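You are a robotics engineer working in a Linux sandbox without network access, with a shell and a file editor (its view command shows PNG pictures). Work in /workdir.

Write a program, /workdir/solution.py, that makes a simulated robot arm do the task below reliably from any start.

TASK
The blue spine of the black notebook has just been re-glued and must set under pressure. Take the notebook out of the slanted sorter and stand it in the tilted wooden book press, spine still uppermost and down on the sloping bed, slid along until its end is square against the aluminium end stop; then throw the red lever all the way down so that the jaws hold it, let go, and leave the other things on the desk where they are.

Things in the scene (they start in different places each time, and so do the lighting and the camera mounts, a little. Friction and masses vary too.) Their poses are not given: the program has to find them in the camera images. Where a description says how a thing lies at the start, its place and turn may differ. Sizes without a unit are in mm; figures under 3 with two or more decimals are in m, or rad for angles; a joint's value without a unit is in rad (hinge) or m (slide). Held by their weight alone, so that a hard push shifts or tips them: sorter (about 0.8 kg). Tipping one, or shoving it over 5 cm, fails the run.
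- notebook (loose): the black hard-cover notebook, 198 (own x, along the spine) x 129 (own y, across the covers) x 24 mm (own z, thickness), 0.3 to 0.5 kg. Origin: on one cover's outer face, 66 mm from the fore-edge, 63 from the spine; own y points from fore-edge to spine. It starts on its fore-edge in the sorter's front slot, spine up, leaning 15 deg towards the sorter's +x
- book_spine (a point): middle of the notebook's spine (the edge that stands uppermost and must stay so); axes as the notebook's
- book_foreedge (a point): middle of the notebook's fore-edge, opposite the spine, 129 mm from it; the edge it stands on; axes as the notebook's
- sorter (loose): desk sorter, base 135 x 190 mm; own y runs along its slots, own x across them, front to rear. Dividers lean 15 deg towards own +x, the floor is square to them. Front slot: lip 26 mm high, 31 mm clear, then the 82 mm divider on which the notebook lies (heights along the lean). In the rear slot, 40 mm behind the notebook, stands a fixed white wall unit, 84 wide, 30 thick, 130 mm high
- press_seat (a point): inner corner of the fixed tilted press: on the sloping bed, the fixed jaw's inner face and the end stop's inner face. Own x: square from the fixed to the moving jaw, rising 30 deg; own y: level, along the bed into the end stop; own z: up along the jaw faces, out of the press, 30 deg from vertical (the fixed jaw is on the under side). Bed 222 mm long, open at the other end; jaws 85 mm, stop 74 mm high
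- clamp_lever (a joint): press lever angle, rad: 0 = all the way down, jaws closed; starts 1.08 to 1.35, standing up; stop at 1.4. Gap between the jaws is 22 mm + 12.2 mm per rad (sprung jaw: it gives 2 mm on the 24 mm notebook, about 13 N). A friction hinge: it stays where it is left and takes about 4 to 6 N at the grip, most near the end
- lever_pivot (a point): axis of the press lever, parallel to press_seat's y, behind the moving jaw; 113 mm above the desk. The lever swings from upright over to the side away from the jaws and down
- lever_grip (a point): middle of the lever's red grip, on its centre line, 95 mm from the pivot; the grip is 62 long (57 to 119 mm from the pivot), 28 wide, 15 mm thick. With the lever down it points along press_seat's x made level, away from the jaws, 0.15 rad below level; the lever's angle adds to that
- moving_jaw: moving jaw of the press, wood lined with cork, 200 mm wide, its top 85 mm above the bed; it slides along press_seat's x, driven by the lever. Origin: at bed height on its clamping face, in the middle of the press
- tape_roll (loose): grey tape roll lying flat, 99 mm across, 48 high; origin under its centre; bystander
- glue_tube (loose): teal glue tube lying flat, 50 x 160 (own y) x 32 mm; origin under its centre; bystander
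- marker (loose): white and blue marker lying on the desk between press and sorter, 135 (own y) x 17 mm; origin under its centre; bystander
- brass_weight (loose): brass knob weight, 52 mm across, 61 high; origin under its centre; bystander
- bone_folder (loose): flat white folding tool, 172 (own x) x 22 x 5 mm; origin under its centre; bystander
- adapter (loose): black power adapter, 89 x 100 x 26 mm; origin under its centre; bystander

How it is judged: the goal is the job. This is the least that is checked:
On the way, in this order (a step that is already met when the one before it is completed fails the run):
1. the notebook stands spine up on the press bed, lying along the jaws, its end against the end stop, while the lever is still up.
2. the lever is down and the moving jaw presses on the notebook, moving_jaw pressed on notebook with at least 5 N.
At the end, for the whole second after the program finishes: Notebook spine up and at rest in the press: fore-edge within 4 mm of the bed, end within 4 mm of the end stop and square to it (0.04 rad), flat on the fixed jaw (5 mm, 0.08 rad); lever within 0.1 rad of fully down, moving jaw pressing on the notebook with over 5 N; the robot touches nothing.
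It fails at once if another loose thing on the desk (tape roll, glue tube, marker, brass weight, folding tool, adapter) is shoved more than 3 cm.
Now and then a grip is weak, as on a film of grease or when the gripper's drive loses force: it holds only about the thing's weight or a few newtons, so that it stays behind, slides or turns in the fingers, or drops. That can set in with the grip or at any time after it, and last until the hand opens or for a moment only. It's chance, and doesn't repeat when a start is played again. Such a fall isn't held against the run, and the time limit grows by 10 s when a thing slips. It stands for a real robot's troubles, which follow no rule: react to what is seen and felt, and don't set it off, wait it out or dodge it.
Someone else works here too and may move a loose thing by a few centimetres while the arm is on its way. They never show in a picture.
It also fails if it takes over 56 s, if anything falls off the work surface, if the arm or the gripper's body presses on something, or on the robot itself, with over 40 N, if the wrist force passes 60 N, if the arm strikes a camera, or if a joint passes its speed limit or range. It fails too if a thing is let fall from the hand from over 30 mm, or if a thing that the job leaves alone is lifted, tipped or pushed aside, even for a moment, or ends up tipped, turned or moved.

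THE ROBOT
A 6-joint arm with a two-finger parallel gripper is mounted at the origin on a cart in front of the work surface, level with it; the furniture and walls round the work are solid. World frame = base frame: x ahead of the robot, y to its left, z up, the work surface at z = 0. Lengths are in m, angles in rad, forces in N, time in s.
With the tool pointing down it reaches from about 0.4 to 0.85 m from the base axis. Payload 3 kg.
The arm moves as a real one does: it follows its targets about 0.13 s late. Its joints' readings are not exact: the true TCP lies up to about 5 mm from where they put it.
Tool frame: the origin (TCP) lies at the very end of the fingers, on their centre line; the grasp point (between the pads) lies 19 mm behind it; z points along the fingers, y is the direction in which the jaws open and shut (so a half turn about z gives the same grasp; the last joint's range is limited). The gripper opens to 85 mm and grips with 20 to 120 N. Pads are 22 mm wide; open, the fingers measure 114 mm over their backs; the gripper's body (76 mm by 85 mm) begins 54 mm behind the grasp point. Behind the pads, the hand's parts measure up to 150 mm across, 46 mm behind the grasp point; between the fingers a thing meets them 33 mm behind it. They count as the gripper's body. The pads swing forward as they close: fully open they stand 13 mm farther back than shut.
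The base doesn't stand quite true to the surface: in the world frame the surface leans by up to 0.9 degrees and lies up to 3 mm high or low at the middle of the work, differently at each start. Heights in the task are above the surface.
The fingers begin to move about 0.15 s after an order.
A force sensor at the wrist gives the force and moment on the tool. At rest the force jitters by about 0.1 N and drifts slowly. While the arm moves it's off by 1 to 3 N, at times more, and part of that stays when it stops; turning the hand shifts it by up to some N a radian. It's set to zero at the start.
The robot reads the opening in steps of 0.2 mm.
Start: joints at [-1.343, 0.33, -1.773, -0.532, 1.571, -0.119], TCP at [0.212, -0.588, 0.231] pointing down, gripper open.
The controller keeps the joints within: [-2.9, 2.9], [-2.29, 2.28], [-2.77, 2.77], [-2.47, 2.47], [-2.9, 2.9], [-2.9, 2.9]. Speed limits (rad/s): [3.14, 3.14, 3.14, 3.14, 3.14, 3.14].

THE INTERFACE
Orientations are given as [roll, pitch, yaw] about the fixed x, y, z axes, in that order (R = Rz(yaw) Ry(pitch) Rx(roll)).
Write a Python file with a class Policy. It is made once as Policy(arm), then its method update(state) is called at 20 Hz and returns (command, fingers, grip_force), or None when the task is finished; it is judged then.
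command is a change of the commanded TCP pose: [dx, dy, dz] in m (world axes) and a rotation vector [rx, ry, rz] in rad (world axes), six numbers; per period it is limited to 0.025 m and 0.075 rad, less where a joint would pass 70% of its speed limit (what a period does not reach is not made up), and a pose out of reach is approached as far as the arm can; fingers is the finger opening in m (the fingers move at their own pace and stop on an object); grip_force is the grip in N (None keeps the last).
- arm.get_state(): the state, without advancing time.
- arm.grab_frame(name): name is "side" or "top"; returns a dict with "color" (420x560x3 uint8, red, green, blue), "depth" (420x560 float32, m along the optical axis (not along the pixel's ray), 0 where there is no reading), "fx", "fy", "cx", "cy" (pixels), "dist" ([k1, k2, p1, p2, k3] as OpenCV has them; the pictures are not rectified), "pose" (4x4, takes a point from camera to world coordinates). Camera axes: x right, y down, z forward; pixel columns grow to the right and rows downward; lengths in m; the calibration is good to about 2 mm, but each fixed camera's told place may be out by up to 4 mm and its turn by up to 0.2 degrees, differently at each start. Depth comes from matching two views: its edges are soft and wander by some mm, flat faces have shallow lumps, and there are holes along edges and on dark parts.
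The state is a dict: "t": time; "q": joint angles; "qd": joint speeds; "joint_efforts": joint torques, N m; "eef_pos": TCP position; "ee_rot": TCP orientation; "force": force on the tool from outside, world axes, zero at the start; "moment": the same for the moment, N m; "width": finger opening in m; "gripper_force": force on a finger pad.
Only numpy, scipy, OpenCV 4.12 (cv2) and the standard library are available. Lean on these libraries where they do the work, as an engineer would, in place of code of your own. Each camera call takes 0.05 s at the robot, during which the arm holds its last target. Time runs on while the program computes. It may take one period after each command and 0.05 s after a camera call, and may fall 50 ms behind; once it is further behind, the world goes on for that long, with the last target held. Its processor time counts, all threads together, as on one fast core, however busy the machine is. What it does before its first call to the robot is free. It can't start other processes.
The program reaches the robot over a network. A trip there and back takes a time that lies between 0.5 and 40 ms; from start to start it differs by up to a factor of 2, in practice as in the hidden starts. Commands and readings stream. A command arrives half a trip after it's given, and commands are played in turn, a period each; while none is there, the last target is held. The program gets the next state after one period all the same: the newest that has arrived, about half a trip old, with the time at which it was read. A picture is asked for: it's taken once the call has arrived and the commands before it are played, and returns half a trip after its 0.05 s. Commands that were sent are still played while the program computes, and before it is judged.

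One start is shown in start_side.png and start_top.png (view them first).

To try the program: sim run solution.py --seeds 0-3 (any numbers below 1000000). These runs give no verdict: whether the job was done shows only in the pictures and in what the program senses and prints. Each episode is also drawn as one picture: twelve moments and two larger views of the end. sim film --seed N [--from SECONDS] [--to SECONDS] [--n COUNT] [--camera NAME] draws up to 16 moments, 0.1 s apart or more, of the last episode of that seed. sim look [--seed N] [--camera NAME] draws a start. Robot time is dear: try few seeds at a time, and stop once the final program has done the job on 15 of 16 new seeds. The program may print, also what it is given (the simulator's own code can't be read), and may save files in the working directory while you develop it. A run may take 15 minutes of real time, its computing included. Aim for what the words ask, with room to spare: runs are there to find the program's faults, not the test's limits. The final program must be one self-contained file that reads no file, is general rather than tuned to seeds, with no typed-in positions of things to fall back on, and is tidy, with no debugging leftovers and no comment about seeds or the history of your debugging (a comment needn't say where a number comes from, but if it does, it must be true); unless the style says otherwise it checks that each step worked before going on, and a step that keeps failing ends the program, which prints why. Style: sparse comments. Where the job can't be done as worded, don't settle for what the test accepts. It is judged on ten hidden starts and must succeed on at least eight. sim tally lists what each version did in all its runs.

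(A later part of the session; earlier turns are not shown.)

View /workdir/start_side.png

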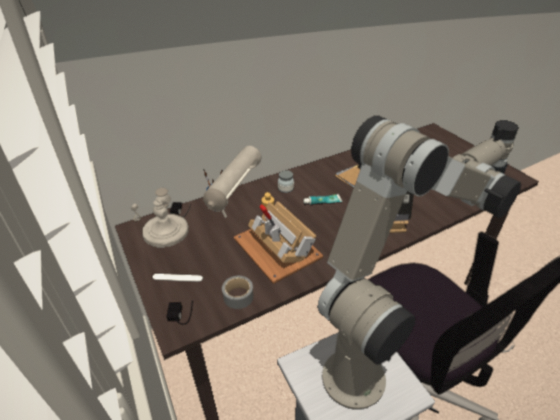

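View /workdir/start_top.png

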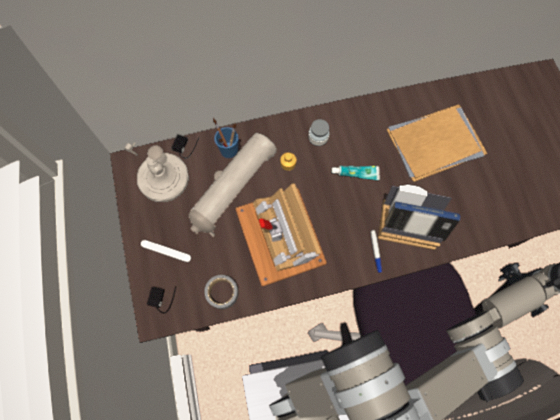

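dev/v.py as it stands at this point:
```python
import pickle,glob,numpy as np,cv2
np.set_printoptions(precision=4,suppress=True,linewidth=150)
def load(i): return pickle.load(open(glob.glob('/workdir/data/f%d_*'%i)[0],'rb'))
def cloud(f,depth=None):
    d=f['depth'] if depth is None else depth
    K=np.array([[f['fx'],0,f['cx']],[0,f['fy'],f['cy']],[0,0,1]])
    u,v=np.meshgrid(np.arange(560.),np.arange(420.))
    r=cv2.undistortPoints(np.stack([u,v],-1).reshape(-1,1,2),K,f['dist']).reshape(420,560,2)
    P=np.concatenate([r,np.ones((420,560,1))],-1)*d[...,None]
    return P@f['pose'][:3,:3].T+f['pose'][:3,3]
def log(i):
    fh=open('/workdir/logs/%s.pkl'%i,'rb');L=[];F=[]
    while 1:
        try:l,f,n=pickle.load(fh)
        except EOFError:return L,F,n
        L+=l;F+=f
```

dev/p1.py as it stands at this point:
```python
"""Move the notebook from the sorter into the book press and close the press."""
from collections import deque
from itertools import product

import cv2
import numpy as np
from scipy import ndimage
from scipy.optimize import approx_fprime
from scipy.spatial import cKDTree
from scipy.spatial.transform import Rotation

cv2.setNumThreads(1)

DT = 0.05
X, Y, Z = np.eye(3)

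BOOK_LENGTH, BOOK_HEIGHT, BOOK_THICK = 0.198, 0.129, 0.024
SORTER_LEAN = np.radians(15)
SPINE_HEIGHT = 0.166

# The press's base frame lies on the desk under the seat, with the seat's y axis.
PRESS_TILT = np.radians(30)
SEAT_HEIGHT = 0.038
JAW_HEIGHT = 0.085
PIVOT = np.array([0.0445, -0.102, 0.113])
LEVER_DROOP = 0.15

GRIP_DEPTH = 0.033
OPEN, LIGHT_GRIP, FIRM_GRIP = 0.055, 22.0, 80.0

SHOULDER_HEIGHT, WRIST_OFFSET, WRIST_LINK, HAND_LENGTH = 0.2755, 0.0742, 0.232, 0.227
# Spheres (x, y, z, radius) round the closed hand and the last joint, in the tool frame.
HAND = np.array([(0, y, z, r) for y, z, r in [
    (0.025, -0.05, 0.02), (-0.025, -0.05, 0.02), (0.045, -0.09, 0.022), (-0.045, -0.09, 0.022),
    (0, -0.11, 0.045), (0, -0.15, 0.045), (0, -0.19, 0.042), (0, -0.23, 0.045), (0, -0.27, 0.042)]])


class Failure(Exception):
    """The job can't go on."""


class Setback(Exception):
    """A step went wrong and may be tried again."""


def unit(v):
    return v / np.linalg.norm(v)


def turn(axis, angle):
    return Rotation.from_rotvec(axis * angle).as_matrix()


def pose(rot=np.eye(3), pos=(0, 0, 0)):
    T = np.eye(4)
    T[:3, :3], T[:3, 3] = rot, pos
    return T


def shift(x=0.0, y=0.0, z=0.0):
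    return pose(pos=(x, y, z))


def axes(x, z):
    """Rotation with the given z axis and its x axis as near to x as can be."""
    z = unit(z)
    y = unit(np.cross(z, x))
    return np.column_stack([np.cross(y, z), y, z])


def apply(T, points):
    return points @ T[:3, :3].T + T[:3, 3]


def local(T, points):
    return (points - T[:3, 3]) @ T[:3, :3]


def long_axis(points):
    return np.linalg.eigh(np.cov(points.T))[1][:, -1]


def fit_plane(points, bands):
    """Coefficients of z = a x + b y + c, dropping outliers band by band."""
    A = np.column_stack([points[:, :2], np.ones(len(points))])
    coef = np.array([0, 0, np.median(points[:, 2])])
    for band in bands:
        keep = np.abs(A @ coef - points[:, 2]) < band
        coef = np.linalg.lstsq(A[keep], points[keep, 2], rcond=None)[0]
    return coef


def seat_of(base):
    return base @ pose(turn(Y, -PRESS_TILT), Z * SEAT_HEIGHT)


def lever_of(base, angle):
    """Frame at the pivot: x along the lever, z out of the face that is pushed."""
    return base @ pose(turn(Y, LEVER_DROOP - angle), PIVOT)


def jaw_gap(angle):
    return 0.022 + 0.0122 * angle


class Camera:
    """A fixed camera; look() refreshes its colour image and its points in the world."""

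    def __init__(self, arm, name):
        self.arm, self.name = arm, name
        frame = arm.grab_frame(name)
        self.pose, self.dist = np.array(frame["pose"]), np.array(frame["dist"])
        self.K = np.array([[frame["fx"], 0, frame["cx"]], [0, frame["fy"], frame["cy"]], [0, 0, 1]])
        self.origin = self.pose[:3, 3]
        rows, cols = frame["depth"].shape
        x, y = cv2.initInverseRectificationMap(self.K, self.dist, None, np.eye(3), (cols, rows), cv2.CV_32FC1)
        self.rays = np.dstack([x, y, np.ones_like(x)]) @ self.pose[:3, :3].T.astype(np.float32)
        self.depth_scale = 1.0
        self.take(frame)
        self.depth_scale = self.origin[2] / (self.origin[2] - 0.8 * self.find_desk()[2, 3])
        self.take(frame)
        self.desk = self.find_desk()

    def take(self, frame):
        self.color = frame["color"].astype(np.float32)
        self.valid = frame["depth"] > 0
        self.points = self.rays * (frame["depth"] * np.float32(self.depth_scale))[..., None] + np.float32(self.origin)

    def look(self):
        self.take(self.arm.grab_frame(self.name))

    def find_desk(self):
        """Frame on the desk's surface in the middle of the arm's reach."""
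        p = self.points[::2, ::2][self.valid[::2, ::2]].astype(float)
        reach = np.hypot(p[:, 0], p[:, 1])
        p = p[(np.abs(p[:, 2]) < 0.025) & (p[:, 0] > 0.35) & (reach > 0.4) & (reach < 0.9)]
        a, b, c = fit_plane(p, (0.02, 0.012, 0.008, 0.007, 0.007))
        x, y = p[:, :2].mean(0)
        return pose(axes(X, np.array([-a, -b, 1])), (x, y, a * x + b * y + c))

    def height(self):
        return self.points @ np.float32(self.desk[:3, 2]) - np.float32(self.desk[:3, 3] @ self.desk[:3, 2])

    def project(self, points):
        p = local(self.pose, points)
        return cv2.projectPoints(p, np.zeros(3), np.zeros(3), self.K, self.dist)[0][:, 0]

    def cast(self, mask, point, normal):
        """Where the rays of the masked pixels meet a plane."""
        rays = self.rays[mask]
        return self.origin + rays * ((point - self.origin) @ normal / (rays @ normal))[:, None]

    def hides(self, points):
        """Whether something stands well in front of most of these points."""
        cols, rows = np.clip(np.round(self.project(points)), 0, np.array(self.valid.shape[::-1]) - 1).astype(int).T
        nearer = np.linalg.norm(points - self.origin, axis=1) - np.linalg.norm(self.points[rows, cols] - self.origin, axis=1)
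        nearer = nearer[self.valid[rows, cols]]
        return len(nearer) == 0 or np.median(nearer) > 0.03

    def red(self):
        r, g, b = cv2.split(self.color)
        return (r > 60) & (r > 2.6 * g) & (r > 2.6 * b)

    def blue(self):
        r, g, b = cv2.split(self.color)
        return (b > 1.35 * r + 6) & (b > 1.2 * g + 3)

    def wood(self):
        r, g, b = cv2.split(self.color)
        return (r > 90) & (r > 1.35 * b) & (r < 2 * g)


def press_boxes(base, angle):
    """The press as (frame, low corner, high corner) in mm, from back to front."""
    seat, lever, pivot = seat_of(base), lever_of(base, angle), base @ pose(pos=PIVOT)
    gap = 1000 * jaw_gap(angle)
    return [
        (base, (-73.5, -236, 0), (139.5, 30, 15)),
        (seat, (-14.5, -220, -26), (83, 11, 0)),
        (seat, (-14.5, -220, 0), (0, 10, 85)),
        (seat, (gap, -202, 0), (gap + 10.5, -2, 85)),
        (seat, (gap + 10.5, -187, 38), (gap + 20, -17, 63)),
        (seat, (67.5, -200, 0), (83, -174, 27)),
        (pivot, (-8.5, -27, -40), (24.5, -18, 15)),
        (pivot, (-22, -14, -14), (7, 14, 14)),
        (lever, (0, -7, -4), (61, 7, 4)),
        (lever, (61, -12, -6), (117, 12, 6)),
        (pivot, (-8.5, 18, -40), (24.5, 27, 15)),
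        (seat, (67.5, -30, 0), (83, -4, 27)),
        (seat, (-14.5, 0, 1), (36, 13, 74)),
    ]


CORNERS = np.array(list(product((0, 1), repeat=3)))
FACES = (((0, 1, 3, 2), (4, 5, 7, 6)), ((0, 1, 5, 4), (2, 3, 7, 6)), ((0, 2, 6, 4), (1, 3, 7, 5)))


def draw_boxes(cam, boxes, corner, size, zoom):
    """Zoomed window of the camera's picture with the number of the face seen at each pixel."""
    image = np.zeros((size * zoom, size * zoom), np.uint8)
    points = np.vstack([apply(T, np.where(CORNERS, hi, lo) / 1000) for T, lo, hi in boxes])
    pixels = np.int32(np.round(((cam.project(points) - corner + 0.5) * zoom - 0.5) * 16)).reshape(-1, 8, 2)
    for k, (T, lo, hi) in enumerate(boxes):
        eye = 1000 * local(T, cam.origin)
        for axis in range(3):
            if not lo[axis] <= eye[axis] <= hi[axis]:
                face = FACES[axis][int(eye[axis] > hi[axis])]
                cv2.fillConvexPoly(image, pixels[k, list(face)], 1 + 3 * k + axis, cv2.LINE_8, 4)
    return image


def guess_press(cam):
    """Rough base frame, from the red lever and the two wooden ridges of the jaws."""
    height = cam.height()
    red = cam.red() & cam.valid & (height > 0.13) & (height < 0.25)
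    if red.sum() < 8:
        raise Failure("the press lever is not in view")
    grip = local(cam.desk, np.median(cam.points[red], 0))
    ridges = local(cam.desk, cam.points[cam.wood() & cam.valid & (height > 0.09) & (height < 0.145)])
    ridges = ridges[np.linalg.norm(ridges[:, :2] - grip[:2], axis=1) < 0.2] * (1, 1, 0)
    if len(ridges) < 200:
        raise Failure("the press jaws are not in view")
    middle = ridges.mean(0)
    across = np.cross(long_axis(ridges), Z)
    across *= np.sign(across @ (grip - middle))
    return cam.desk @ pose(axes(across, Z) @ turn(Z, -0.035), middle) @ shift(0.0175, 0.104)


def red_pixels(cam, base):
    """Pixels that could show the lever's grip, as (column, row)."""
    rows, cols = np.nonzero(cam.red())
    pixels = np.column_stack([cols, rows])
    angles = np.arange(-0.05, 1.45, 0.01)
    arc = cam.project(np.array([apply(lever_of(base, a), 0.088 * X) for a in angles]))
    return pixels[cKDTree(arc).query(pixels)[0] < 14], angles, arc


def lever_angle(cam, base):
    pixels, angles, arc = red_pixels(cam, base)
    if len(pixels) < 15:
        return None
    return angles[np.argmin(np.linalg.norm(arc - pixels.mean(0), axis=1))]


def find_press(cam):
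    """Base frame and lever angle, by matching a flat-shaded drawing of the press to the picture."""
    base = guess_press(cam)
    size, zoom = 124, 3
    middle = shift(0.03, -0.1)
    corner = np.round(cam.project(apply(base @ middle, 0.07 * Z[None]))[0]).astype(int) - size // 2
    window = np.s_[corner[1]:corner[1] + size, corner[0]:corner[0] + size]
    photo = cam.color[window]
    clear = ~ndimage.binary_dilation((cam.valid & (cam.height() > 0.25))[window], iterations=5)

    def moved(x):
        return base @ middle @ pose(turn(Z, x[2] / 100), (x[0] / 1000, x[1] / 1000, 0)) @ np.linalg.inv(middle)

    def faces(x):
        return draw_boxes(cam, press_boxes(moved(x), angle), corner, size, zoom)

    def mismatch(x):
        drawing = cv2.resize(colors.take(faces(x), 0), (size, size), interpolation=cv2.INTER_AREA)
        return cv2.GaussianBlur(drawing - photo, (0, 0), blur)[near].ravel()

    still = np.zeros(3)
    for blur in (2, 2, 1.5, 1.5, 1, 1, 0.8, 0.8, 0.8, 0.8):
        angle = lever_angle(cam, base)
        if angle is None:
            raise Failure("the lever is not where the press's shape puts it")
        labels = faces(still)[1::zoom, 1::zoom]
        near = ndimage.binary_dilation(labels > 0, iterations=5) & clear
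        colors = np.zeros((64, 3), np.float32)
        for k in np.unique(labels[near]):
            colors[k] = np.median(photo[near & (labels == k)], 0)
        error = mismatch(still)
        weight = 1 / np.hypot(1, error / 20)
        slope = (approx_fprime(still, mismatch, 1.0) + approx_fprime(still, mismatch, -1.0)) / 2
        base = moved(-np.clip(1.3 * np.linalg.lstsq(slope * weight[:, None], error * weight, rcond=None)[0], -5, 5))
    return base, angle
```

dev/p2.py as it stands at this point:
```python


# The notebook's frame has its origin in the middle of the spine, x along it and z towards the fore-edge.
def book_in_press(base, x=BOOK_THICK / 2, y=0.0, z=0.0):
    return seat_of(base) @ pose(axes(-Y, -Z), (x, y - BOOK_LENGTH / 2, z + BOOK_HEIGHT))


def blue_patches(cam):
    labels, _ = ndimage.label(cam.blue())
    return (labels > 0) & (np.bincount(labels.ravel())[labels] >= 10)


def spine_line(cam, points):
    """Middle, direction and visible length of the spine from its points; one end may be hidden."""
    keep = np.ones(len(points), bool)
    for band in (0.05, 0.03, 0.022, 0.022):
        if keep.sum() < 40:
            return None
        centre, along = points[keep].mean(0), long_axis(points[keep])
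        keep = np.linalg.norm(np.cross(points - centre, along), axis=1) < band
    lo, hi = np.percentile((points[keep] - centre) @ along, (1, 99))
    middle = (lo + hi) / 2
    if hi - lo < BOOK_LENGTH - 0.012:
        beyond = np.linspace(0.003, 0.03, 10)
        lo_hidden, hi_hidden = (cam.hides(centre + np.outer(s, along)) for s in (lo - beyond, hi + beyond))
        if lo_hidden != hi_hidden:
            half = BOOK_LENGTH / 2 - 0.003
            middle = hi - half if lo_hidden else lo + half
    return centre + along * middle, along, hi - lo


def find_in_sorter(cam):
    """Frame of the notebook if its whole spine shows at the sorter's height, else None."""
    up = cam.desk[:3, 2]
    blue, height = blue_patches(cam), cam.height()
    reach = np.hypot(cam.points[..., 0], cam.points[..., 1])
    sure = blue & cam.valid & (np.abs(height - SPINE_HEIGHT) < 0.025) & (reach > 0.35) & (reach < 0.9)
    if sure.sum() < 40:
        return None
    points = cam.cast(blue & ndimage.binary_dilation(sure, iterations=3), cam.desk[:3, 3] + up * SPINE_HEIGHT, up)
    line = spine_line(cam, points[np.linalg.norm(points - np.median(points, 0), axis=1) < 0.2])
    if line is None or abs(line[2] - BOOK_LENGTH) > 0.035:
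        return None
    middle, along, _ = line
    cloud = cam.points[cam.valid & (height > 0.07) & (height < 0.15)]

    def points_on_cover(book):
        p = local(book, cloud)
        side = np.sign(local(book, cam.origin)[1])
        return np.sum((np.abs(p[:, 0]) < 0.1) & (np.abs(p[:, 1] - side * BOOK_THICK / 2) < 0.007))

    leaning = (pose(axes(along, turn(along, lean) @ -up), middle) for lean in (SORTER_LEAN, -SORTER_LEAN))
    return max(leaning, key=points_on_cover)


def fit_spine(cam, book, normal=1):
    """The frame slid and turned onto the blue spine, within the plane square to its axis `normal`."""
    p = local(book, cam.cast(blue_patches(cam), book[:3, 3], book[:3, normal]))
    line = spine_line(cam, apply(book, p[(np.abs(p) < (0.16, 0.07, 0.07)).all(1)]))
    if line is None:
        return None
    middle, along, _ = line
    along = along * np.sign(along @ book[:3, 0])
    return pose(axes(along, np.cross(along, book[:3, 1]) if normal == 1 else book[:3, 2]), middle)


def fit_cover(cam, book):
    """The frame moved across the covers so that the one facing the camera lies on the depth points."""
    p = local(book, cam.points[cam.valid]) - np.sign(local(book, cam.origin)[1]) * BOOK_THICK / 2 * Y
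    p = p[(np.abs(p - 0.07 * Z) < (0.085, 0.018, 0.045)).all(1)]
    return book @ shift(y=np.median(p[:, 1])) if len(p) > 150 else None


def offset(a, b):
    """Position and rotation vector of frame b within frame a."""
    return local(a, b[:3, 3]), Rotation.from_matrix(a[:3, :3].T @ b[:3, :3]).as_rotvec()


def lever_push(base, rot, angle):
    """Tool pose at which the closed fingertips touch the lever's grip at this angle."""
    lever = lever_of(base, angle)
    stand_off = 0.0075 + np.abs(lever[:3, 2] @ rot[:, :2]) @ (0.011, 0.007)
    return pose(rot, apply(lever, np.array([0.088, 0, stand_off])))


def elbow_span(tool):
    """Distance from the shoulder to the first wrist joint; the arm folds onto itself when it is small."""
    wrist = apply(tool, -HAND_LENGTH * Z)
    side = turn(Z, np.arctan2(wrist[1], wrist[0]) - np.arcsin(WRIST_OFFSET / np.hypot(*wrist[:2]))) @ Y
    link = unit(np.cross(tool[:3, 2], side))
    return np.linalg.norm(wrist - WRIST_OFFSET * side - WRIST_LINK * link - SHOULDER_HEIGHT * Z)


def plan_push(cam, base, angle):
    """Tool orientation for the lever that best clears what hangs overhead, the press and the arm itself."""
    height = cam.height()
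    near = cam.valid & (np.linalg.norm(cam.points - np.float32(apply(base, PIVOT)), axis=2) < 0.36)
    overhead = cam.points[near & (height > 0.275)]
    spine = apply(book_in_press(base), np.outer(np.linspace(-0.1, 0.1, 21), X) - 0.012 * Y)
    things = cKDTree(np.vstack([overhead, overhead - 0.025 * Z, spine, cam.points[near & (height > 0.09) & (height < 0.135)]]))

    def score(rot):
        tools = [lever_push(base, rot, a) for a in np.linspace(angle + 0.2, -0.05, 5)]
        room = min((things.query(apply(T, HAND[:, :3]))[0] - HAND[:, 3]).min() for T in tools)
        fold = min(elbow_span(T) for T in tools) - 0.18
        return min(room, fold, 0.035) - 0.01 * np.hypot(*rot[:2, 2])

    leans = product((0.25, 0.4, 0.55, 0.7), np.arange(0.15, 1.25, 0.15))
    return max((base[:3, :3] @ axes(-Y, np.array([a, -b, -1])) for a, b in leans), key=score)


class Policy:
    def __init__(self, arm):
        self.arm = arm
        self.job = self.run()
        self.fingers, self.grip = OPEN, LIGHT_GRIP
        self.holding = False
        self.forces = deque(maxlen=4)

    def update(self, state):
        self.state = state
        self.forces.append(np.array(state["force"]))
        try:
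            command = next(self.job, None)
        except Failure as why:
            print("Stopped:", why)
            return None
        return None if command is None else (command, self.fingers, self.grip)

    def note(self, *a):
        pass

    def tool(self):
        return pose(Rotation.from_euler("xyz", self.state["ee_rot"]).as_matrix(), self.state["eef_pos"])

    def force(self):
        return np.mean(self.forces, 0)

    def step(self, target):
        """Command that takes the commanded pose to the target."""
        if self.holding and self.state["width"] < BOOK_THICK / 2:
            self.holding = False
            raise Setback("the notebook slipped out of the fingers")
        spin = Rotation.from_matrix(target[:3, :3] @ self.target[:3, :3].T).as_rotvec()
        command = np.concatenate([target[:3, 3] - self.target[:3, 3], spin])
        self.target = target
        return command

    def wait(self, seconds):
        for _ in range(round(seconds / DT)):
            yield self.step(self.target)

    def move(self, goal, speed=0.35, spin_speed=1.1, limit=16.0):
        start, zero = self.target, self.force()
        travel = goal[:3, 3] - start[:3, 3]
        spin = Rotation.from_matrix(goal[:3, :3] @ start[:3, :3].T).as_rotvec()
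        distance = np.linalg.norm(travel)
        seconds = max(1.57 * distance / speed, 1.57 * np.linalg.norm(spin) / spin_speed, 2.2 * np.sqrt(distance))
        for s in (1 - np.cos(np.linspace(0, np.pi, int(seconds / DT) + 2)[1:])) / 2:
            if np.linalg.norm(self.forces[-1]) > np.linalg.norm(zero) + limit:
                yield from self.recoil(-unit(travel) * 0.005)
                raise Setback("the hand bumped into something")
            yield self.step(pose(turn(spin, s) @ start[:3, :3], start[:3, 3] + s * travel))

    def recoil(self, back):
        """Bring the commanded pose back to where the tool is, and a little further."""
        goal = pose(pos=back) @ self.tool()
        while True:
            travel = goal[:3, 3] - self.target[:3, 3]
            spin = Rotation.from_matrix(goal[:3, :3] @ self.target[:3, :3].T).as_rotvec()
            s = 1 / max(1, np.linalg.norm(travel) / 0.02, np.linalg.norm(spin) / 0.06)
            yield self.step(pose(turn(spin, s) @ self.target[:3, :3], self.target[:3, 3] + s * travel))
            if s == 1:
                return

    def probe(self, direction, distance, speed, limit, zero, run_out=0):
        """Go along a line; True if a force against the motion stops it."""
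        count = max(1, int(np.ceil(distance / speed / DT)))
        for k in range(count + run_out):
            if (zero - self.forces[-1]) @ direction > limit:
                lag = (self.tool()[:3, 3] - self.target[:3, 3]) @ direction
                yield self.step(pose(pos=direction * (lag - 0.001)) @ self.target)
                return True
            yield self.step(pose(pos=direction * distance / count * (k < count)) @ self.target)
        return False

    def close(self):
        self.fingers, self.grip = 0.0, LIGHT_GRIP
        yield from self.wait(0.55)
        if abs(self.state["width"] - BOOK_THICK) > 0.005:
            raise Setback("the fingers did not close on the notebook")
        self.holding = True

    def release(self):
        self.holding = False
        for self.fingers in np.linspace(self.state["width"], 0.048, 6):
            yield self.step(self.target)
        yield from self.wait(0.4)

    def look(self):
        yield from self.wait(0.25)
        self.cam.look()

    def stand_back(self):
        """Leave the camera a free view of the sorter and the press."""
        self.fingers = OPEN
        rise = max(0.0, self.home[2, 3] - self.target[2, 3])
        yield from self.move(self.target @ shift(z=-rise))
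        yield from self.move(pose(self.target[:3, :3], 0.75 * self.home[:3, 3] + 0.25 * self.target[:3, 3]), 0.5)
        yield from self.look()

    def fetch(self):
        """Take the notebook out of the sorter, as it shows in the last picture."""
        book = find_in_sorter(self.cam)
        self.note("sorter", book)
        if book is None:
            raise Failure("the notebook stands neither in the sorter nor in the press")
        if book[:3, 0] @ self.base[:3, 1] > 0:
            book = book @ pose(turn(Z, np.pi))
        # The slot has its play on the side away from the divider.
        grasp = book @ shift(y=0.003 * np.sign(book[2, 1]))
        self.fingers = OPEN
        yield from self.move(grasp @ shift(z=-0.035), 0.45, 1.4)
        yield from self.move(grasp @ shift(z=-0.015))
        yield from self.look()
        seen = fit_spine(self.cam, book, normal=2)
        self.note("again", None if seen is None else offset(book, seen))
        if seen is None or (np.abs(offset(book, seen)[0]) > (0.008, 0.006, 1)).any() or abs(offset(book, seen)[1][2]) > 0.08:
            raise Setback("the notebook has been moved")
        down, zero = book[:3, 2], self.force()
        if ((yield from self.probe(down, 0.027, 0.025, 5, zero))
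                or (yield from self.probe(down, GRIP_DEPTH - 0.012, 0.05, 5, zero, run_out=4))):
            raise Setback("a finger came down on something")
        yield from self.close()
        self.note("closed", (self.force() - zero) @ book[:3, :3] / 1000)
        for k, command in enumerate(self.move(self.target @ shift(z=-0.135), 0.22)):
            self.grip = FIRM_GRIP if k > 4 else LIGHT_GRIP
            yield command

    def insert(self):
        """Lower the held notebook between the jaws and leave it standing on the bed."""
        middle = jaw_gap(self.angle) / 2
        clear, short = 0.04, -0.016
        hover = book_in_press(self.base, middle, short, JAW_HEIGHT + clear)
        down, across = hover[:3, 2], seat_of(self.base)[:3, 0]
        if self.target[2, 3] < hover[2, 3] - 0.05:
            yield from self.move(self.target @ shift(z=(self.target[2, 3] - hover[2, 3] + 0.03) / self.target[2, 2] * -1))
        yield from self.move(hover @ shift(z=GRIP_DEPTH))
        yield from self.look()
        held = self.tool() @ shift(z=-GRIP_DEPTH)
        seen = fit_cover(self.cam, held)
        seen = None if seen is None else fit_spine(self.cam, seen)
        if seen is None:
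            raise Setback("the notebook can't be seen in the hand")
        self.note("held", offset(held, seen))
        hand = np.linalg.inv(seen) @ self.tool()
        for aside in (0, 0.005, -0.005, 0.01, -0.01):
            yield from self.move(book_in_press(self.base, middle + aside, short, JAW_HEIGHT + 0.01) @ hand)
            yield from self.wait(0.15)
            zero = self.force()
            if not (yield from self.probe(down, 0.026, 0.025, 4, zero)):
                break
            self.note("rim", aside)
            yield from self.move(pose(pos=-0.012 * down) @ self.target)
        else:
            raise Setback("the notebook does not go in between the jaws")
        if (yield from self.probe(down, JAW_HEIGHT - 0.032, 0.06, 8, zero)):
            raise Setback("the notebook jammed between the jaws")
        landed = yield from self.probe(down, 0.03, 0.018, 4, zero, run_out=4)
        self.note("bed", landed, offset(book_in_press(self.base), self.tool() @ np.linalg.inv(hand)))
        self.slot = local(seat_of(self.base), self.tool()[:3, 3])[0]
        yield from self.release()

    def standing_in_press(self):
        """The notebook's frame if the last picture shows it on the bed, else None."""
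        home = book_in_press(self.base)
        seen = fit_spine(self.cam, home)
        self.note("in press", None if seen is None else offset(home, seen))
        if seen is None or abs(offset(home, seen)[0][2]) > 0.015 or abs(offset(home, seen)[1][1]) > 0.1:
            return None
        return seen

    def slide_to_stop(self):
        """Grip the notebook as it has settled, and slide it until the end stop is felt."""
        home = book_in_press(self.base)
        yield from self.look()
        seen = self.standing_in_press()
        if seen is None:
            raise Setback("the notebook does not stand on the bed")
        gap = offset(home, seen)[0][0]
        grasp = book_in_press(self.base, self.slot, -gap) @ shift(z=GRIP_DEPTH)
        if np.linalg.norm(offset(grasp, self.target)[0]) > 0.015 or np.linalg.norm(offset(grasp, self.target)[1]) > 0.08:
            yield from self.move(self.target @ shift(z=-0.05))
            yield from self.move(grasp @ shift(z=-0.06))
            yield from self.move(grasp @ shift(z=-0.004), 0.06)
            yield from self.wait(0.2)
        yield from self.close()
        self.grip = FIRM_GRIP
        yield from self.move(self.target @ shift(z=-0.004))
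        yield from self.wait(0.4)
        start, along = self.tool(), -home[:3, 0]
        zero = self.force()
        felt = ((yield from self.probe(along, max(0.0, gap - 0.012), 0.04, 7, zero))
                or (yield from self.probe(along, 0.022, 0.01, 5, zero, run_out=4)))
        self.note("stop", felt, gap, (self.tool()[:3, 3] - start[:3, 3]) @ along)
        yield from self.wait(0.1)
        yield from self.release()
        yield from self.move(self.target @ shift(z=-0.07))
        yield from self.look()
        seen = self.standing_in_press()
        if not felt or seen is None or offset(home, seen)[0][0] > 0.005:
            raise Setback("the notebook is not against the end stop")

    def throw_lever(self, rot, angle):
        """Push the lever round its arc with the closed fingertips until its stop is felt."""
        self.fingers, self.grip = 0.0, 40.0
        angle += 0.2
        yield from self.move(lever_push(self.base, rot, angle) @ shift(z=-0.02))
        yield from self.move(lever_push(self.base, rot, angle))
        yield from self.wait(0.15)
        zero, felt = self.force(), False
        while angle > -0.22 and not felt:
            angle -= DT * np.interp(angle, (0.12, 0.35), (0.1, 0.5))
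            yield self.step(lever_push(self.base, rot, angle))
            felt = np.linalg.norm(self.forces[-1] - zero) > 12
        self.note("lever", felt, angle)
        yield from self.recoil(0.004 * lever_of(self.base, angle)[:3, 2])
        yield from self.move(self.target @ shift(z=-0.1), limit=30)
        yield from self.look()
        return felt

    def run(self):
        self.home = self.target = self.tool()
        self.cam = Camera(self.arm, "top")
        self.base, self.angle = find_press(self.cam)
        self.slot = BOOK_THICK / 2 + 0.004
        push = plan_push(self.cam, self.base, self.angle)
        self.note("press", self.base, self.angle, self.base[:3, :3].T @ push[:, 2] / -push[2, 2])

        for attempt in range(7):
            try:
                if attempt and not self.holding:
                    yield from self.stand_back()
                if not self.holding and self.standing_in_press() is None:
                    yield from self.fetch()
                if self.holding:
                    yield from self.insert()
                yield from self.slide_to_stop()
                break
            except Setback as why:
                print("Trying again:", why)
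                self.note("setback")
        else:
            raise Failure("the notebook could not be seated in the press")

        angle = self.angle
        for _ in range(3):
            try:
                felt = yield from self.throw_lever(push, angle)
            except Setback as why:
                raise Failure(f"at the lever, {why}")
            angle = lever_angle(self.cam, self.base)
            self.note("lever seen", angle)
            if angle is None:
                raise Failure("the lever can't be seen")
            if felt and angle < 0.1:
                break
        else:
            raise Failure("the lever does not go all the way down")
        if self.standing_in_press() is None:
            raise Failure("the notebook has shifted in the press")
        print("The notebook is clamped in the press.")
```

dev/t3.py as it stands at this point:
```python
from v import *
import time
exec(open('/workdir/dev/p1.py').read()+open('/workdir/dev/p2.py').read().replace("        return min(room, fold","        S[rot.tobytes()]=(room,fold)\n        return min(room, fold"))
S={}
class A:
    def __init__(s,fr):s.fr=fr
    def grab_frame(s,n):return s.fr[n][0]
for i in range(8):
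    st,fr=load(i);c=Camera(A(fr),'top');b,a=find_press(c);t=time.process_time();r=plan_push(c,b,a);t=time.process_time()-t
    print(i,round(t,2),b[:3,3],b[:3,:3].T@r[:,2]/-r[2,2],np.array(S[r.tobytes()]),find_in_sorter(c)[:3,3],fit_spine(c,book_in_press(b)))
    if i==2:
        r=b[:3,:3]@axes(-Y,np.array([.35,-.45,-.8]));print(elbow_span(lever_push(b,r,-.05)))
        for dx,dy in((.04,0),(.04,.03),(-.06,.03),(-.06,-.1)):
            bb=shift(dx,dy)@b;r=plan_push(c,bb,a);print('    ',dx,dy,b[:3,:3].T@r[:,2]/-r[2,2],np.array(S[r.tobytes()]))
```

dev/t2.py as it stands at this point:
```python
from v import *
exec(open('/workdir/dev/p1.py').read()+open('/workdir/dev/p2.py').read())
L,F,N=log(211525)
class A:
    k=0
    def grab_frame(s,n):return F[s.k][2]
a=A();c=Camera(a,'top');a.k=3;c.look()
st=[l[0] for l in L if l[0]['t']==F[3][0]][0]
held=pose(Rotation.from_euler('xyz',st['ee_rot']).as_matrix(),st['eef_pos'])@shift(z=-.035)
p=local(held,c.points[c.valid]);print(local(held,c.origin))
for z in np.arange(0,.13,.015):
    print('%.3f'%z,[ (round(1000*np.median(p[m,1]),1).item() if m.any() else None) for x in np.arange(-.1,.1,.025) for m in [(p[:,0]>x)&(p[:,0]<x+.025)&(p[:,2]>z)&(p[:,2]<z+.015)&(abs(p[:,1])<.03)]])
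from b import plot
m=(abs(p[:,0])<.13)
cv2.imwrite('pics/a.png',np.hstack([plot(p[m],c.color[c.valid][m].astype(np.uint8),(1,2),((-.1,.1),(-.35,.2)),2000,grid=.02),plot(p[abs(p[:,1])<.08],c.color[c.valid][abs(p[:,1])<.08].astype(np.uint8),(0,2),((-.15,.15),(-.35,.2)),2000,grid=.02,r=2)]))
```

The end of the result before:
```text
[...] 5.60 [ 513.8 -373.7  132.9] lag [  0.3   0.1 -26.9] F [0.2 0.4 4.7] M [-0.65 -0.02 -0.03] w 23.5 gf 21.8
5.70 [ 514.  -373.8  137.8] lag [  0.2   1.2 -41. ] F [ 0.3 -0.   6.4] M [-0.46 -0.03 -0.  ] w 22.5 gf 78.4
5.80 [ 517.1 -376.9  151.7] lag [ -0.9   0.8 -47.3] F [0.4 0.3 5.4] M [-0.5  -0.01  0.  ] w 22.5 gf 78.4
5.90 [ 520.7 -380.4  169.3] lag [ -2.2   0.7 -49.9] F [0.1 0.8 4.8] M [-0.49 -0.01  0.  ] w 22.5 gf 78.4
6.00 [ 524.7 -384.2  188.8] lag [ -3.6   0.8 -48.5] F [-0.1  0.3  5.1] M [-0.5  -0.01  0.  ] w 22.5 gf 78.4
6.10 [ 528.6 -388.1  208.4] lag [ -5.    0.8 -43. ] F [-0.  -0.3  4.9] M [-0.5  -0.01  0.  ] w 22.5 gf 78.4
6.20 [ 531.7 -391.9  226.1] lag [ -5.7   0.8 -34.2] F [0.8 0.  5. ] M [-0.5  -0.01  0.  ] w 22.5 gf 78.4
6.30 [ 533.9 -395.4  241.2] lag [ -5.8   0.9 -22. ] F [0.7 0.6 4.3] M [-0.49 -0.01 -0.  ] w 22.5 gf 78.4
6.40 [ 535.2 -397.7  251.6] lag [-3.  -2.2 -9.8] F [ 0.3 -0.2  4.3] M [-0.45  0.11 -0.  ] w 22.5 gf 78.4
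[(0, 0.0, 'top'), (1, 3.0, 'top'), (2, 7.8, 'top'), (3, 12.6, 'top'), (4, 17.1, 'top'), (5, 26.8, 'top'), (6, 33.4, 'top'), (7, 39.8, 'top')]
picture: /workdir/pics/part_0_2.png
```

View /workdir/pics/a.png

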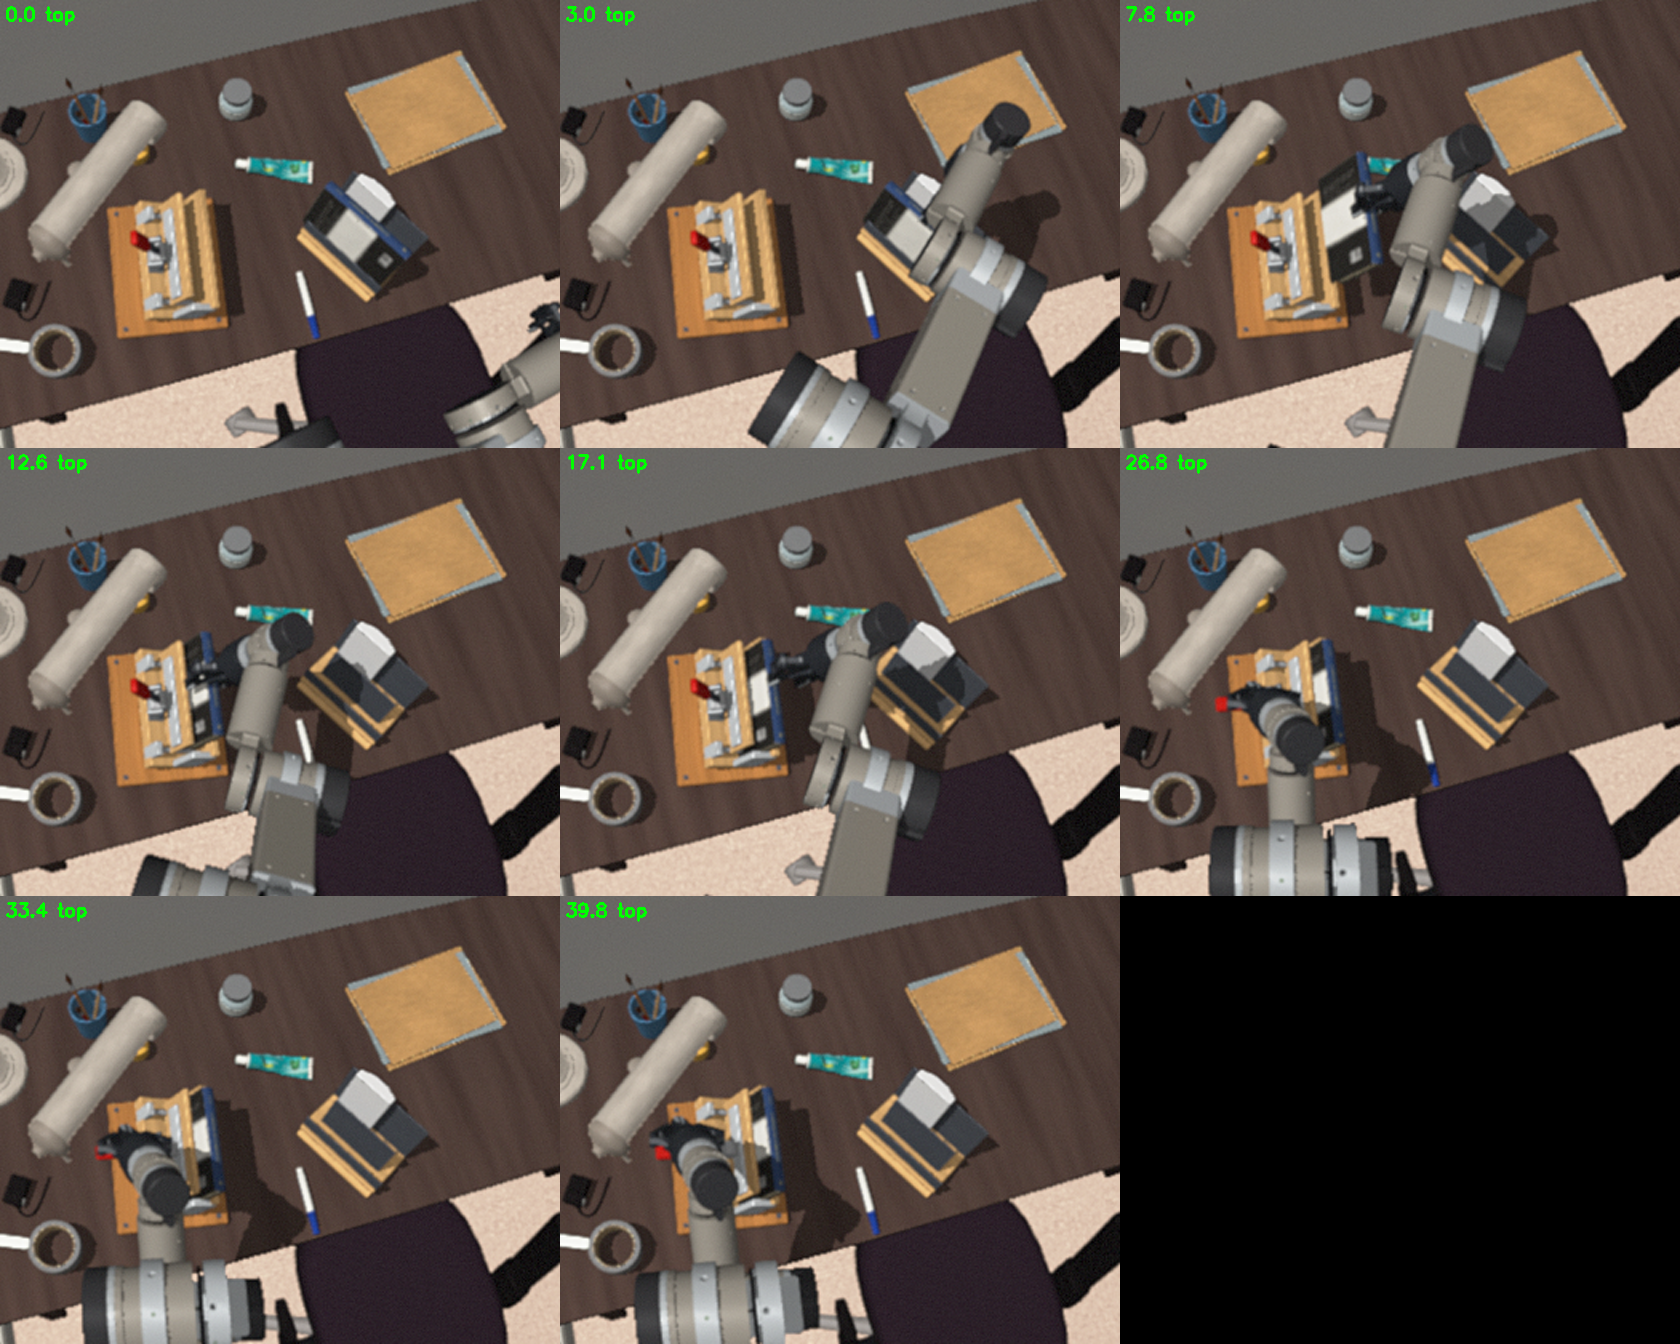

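```bash
cd /workdir; python3 - <<'E'
s=open('dev/p1.py').read()
s=s.replace("SHOULDER_HEIGHT, WRIST_OFFSET, WRIST_LINK, HAND_LENGTH = 0.2755, 0.0742, 0.232, 0.227","""SHOULDER_HEIGHT, UPPER_ARM, FOREARM = 0.2755, 0.3619, 0.3148
WRIST_OFFSET, WRIST_LINK, HAND_LENGTH = 0.0742, 0.232, 0.2269
JOINT_RANGE = np.array([2.9, 2.28, 2.77, 2.47])
JOINT_SPEED = 1.7""")
open('dev/p1.py','w').write(s)
s=open('dev/p2.py').read()
a=s.index("def elbow_span");b=s.index("def plan_push")
s=s[:a]+'''def arm_joints(tool):
    """Angles of the first four joints for a tool pose, elbow up."""
    wrist = apply(tool, -HAND_LENGTH * Z)
    q1 = np.arctan2(wrist[1], wrist[0]) - np.arcsin(WRIST_OFFSET / np.hypot(*wrist[:2]))
    plane = pose(turn(Z, q1), SHOULDER_HEIGHT * Z)
    link = unit(np.cross(tool[:3, 2] @ plane[:3, :3], Y))
    out, _, up = local(plane, wrist) - WRIST_LINK * link
    bend = np.arccos(np.clip((out ** 2 + up ** 2 - UPPER_ARM ** 2 - FOREARM ** 2) / (2 * UPPER_ARM * FOREARM), -1, 1))
    q2 = np.arctan2(out, up) - np.arctan2(FOREARM * np.sin(bend), UPPER_ARM + FOREARM * np.cos(bend))
    return np.array([q1, q2, -bend, np.arctan2(link[0], link[2]) - q2 - bend])


def between(a, b, s):
    spin = Rotation.from_matrix(b[:3, :3] @ a[:3, :3].T).as_rotvec()
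    return pose(turn(spin, s) @ a[:3, :3], a[:3, 3] + s * (b[:3, 3] - a[:3, 3]))


def apart(a, b):
    """Distance and angle between two frames."""
    return np.linalg.norm(offset(a, b), axis=1)


'''+s[b:]
s=s.replace('''        fold = min(elbow_span(T) for T in tools) - 0.18
        return min(room, fold, 0.035) - 0.01 * np.hypot(*rot[:2, 2])
''','''        tools += [tools[0] @ shift(z=-0.02), tools[-1] @ shift(z=-0.05)]
        spare = min((JOINT_RANGE - np.abs(arm_joints(T))).min() for T in tools)
        return min(room, 0.03) + min(spare - 0.12, 0) - 0.005 * np.hypot(*rot[:2, 2])
''').replace("the press and the arm itself.","the press and the joints' limits.").replace("np.arange(0.15, 1.25, 0.15))","np.arange(0.1, 0.95, 0.1))").replace("(0.25, 0.4, 0.55, 0.7)","(0.25, 0.4, 0.55, 0.7, 0.85, 1.0)")
a=s.index("    def move(");b=s.index("    def probe")
s=s[:a]+'''    def move(self, goal, speed=0.35, spin_speed=1.1, limit=16.0):
        """Straight, smooth move, slow enough for the controller to follow it in full."""
        start, zero = self.target, self.force()
        distance, angle = apart(start, goal)
        joints = [arm_joints(between(start, goal, s)) for s in np.linspace(0, 1, 6)]
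        swing = 5 * np.abs(np.diff(joints, axis=0)).max()
        seconds = max(np.pi / 2 * max(distance / speed, angle / spin_speed, swing / JOINT_SPEED), 2.2 * np.sqrt(distance))
        for s in (1 - np.cos(np.linspace(0, np.pi, int(seconds / DT) + 2)[1:])) / 2:
            if np.linalg.norm(self.forces[-1]) > np.linalg.norm(zero) + limit:
                yield from self.recoil((start[:3, 3] - goal[:3, 3]) * 0.005 / max(distance, 0.005))
                raise Setback("the hand bumped into something")
            yield self.step(between(start, goal, s))

    def recoil(self, back):
        """Bring the commanded pose back to where the tool is, and a little further."""
        start, goal = self.target, pose(pos=back) @ self.tool()
        count = int(np.ceil(max(apart(start, goal) / (0.015, 0.04))))
        for k in range(count):
            yield self.step(between(start, goal, (k + 1) / count))

    def settle(self):
        """Come to rest; if the controller has dropped part of a move, carry on from where the tool is."""
        yield from self.wait(0.25)
        if (apart(self.target, self.tool()) > (0.005, 0.02)).any():
            yield from self.wait(0.3)
        if (apart(self.target, self.tool()) > (0.005, 0.02)).any():
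            self.note("resync", offset(self.target, self.tool()))
            goal, self.target = self.target, self.tool()
            yield from self.move(goal)
            yield from self.wait(0.25)

'''+s[b:]
s=s.replace('''        self.fingers, self.grip = 0.0, LIGHT_GRIP
        yield from self.wait(0.55)
''','''        self.grip = LIGHT_GRIP
        for self.fingers in np.linspace(0.04, BOOK_THICK - 0.002, 10):
            yield self.step(self.target)
        self.fingers = 0.0
        yield from self.wait(0.3)
''')
s=s.replace('''        yield from self.wait(0.25)
        self.cam.look()''','''        yield from self.settle()
        self.cam.look()''')
s=s.replace('''    lo, hi = np.percentile((points[keep] - centre) @ along, (1, 99))
''','''    points = points[keep]
    s = (points - centre) @ along
    inner = points[(s > s.min() + 0.015) & (s < s.max() - 0.015)]
    if len(inner) < 25:
        return None
    centre, along = inner.mean(0), long_axis(inner)
    lo, hi = np.percentile((points - centre) @ along, (1, 99))
''').replace("centre + np.outer(s, along)) for s in (lo","centre + np.outer(end, along)) for end in (lo")
s=s.replace("shift(y=0.003 * np.sign","shift(y=0.0045 * np.sign")
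s=s.replace('''        yield from self.move(lever_push(self.base, rot, angle))
        yield from self.wait(0.15)''','''        yield from self.move(lever_push(self.base, rot, angle))
        yield from self.settle()''')
s=s.replace('''        yield from self.move(self.target @ shift(z=-0.1), limit=30)
''','''        yield from self.move(self.target @ shift(z=-0.05), limit=30)
        yield from self.move(between(self.target, start, 0.8))
''').replace('''        angle += 0.2
''','''        angle += 0.2
        start = self.target
''')
open('dev/p2.py','w').write(s)
s=open('dev/t3.py').read().replace("        return min(room, fold","        return min(room, 0.03").replace("=(room,fold)","=(room,spare)").replace("print(elbow_span(lever_push(b,r,-.05)))","print(arm_joints(lever_push(b,r,-.05)))")
s+='''
L,F,N=log(211525)
print(max(abs(arm_joints(pose(Rotation.from_euler('xyz',l[0]['ee_rot']).as_matrix(),l[0]['eef_pos']))-l[0]['q'][:4]).max() for l in L))
'''
open('dev/t3.py','w').write(s)
E
python3 dev/t3.py
cat > dev/t2.py <<'E'
from v import *
import sys
exec(open('/workdir/dev/p1.py').read()+open('/workdir/dev/p2.py').read())
class A:
    k=0
    def grab_frame(s,n):return F[s.k][2]
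ims=[]
for i,k in((211525,3),(192513,2),(175222,2),(173650,2),(208312,2)):
    L,F,N=log(i);a=A();c=Camera(a,'top');book=find_in_sorter(c);a.k=1;c.look();print(i,np.array(offset(book,fit_spine(c,book,2))).ravel()*1000)
    a.k=k;c.look()
    st=[l[0] for l in L if l[0]['t']==F[k][0]][0]
    held=pose(Rotation.from_euler('xyz',st['ee_rot']).as_matrix(),st['eef_pos'])@shift(z=-.033)
    print('   ',np.array(offset(held,fit_spine(c,fit_cover(c,held)))).ravel()*1000)
    u,v=c.project(held[None,:3,3])[0].astype(int);w=np.s_[v-50:v+50,u-30:u+25];im=c.color[w][...,::-1].astype(np.uint8);m=im.copy();m[blue_patches(c)[w]]=(0,255,0)
    ims.append(cv2.resize(np.vstack([im,m]),None,fx=5,fy=5,interpolation=0))
cv2.imwrite('pics/a.png',np.hstack(ims))
E
python3 dev/t2.py
```

View /workdir/pics/a.png

```text
0 0.05 [ 0.4911 -0.0458 -0.0003] [ 0.4004 -0.7007 -1.001 ] [0.0155 0.2085] [ 0.5213 -0.4029  0.1627] None
1 0.04 [ 0.4645 -0.1641 -0.0021] [ 0.2504 -0.1002 -1.0018] [0.0205 0.5671] [ 0.5101 -0.4363  0.1641] None
2 0.05 [ 0.4885 -0.0473 -0.0005] [ 0.2483 -0.6951 -0.993 ] [0.0245 0.2174] [ 0.4892 -0.3909  0.1651] None
[-0.1482  0.7773 -2.3653 -1.9084]
     0.04 0 [ 0.2488 -0.4976 -0.9953] [0.0016 0.4565]
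     0.04 0.03 [ 0.248  -0.7935 -0.9919] [0.0014 0.2168]
     -0.06 0.03 [ 0.2494 -0.2993 -0.9976] [0.0358 0.2631]
     -0.06 -0.1 [ 0.2488 -0.4976 -0.9953] [0.007  0.1342]
3 0.05 [ 0.4488 -0.0333  0.0011] [ 0.4026 -0.6039 -1.0065] [0.0221 0.1923] [ 0.52   -0.3832  0.163 ] None
4 0.05 [ 0.4334 -0.0476  0.0034] [ 0.248  -0.5952 -0.992 ] [0.0216 0.1909] [ 0.4952 -0.4169  0.1696] None
5 0.05 [ 0.505  -0.1003 -0.0022] [ 0.2504 -0.701  -1.0015] [0.0275 0.2782] [ 0.4763 -0.4029  0.1598] None
6 0.05 [ 0.4298 -0.0781  0.0031] [ 0.2483 -0.5958 -0.993 ] [0.0252 0.1892] [ 0.5827 -0.3541  0.1673] None
7 0.04 [0.4503 0.0033 0.0011] [ 0.5575 -0.6082 -1.0137] [0.0118 0.1529] [ 0.5263 -0.4485  0.1618] None
0.00026930820424619917
211525 [-0.872 -0.863 -0.     0.    -0.    -3.797]
    [ 3.2871 -0.7529 -5.0195  0.      2.9664 -0.    ]
192513 [-1.4732  2.976  -0.     -0.      0.     48.3415]
    [10.4664  1.9051 -4.0039  0.      3.4556 -0.    ]
175222 [-1.4375  1.91    0.      0.      0.     39.2585]
    [ 4.9988 -0.5929 -0.6082  0.     -0.1946  0.    ]
173650 [-0.2562  1.0924  0.     -0.      0.     18.7141]
    [7.1251 4.2589 0.8849 0.     0.3916 0.    ]
208312 [-1.4703  2.9798 -0.      0.      0.     57.7094]
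    [ 5.6406  3.4639  0.1666 -0.     11.8992 -0.    ]
```

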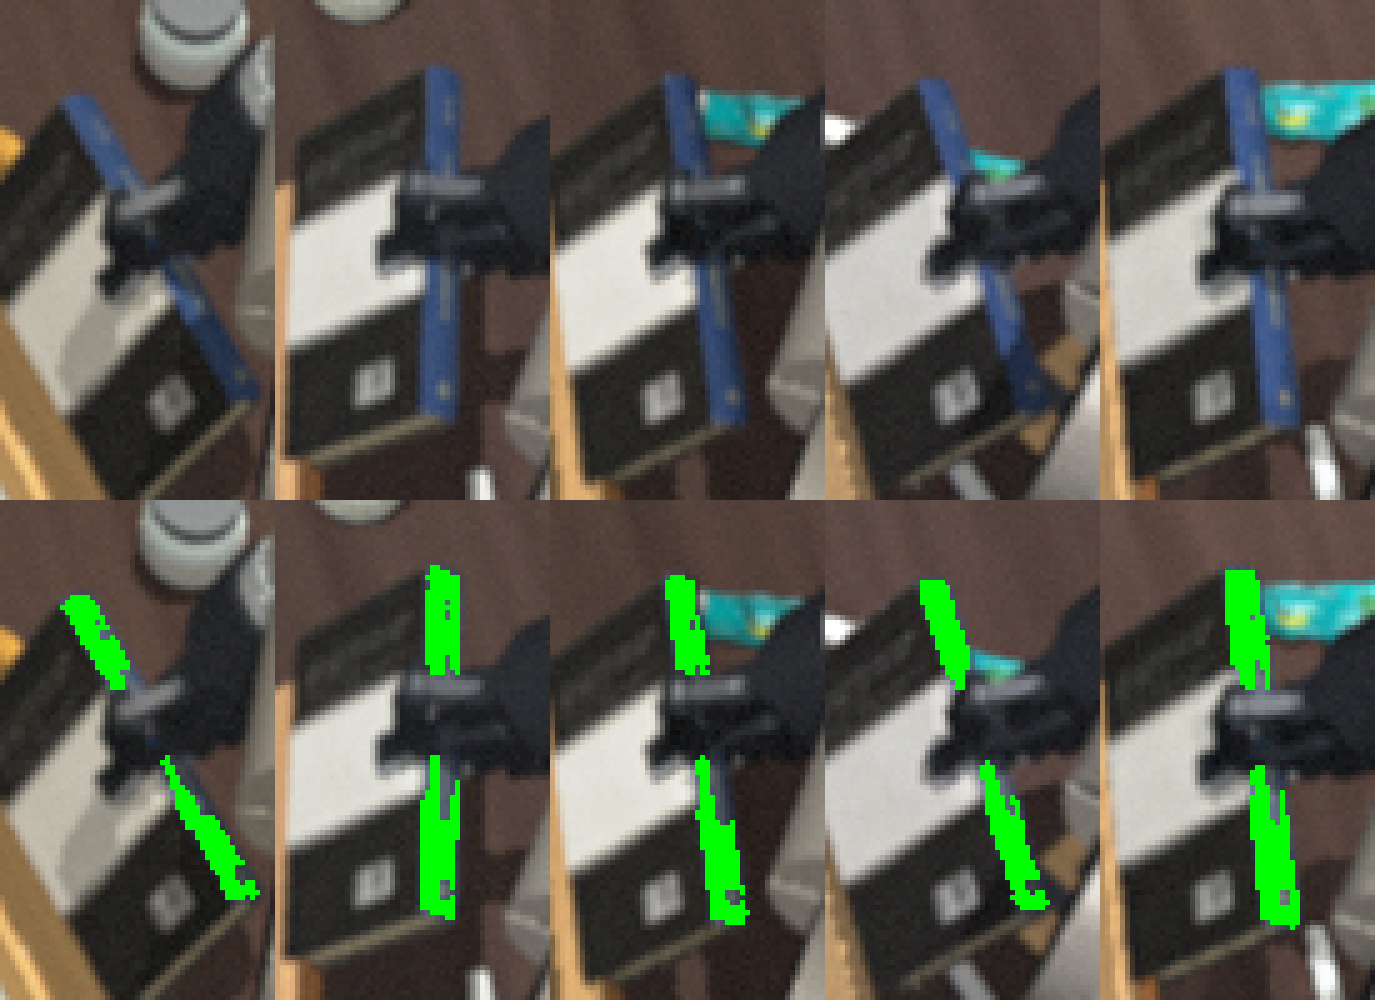

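```bash
cd /workdir; python3 - <<'E'
s=open('dev/p2.py').read()
a=s.index("        seen = fit_spine(self.cam, book, normal=2)");b=s.index("        down, zero = book")
s=s[:a]+'''        self.note("again", (lambda seen: None if seen is None else offset(book, seen))(fit_spine(self.cam, book, 2)))
        if has_moved(self.cam, book):
            raise Setback("the notebook has been moved")
'''+s[b:]
s=s.replace('''def lever_push(''','''def has_moved(cam, book):
    """Judged by the half of the spine that the wrist leaves in view."""
    seen = fit_spine(cam, book, normal=2)
    if seen is None:
        return True
    (along, across, _), (_, _, yaw) = offset(book, seen)
    return abs(along) > 0.008 or abs(abs(across) - 0.06 * abs(yaw)) > 0.004 or abs(yaw) > 0.12


def lever_push(''')
s=s.replace("np.arange(0.1, 0.95, 0.1))","np.arange(0.1, 0.95, 0.1), (0, 0.6))").replace("axes(-Y, np.array([a, -b, -1])) for a, b in leans","axes(np.array([roll, -1, 0]), np.array([a, -b, -1])) for a, b, roll in leans").replace("(0, 0.6))","(0, -0.7, 0.7))")
s=s.replace(" - 0.005 * np.hypot(*rot[:2, 2])"," - 0.005 * (np.hypot(*rot[:2, 2]) + abs(rot[:, 1] @ base[:3, 1]))")
open('dev/p2.py','w').write(s)
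s=open('dev/t3.py').read().replace("np.array(S[r.tobytes()])","np.array(S[r.tobytes()]),b[:3,:3].T@r[:,0]")
open('dev/t3.py','w').write(s)
E
python3 dev/t3.py
```

```text
0 0.15 [ 0.4911 -0.0458 -0.0003] [ 0.25   -0.6999 -0.9998] [0.0237 0.2426] [ 0.56   -0.6064  0.5645] [ 0.5213 -0.4029  0.1627] None
1 0.13 [ 0.4645 -0.1641 -0.0021] [ 0.2511 -0.3014 -1.0046] [0.0291 0.408 ] [ 0.5247 -0.7703  0.3623] [ 0.5101 -0.4363  0.1641] None
2 0.14 [ 0.4885 -0.0473 -0.0005] [ 0.397  -0.794  -0.9924] [0.0288 0.1542] [-0.7046 -0.6643  0.2496] [ 0.4892 -0.3909  0.1651] None
[-0.1482  0.7773 -2.3653 -1.9084]
     0.04 0 [ 0.2485 -0.5965 -0.9942] [0.0051 0.4229] [ 0.5456 -0.6514  0.5272]
     0.04 0.03 [ 0.397  -0.794  -0.9924] [0.0061 0.2713] [ 0.5013 -0.5667  0.6539]
     -0.06 0.03 [ 0.2494 -0.2993 -0.9976] [0.0358 0.2631] [-0.0678 -0.9602  0.2711]
     -0.06 -0.1 [ 0.2488 -0.4976 -0.9953] [0.0147 0.1339] [-0.6417 -0.738   0.2086]
3 0.16 [ 0.4488 -0.0333  0.0011] [ 0.2511 -0.6027 -1.0046] [0.0295 0.1982] [ 0.5456 -0.6514  0.5272] [ 0.52   -0.3832  0.163 ] None
4 0.15 [ 0.4334 -0.0476  0.0034] [ 0.248  -0.5952 -0.992 ] [0.0282 0.184 ] [-0.6636 -0.703   0.2559] [ 0.4952 -0.4169  0.1696] None
5 0.15 [ 0.505  -0.1003 -0.0022] [ 0.2504 -0.701  -1.0015] [0.0275 0.2782] [-0.1363 -0.8273  0.545 ] [ 0.4763 -0.4029  0.1598] None
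6 0.16 [ 0.4298 -0.0781  0.0031] [ 0.2483 -0.5958 -0.993 ] [0.0291 0.1865] [ 0.5456 -0.6514  0.5272] [ 0.5827 -0.3541  0.1673] None
7 0.12 [0.4503 0.0033 0.0011] [ 0.5575 -0.6082 -1.0137] [0.0118 0.1529] [-0.2243 -0.8851  0.4077] [ 0.5263 -0.4485  0.1618] None
0.00026930820424619917
```

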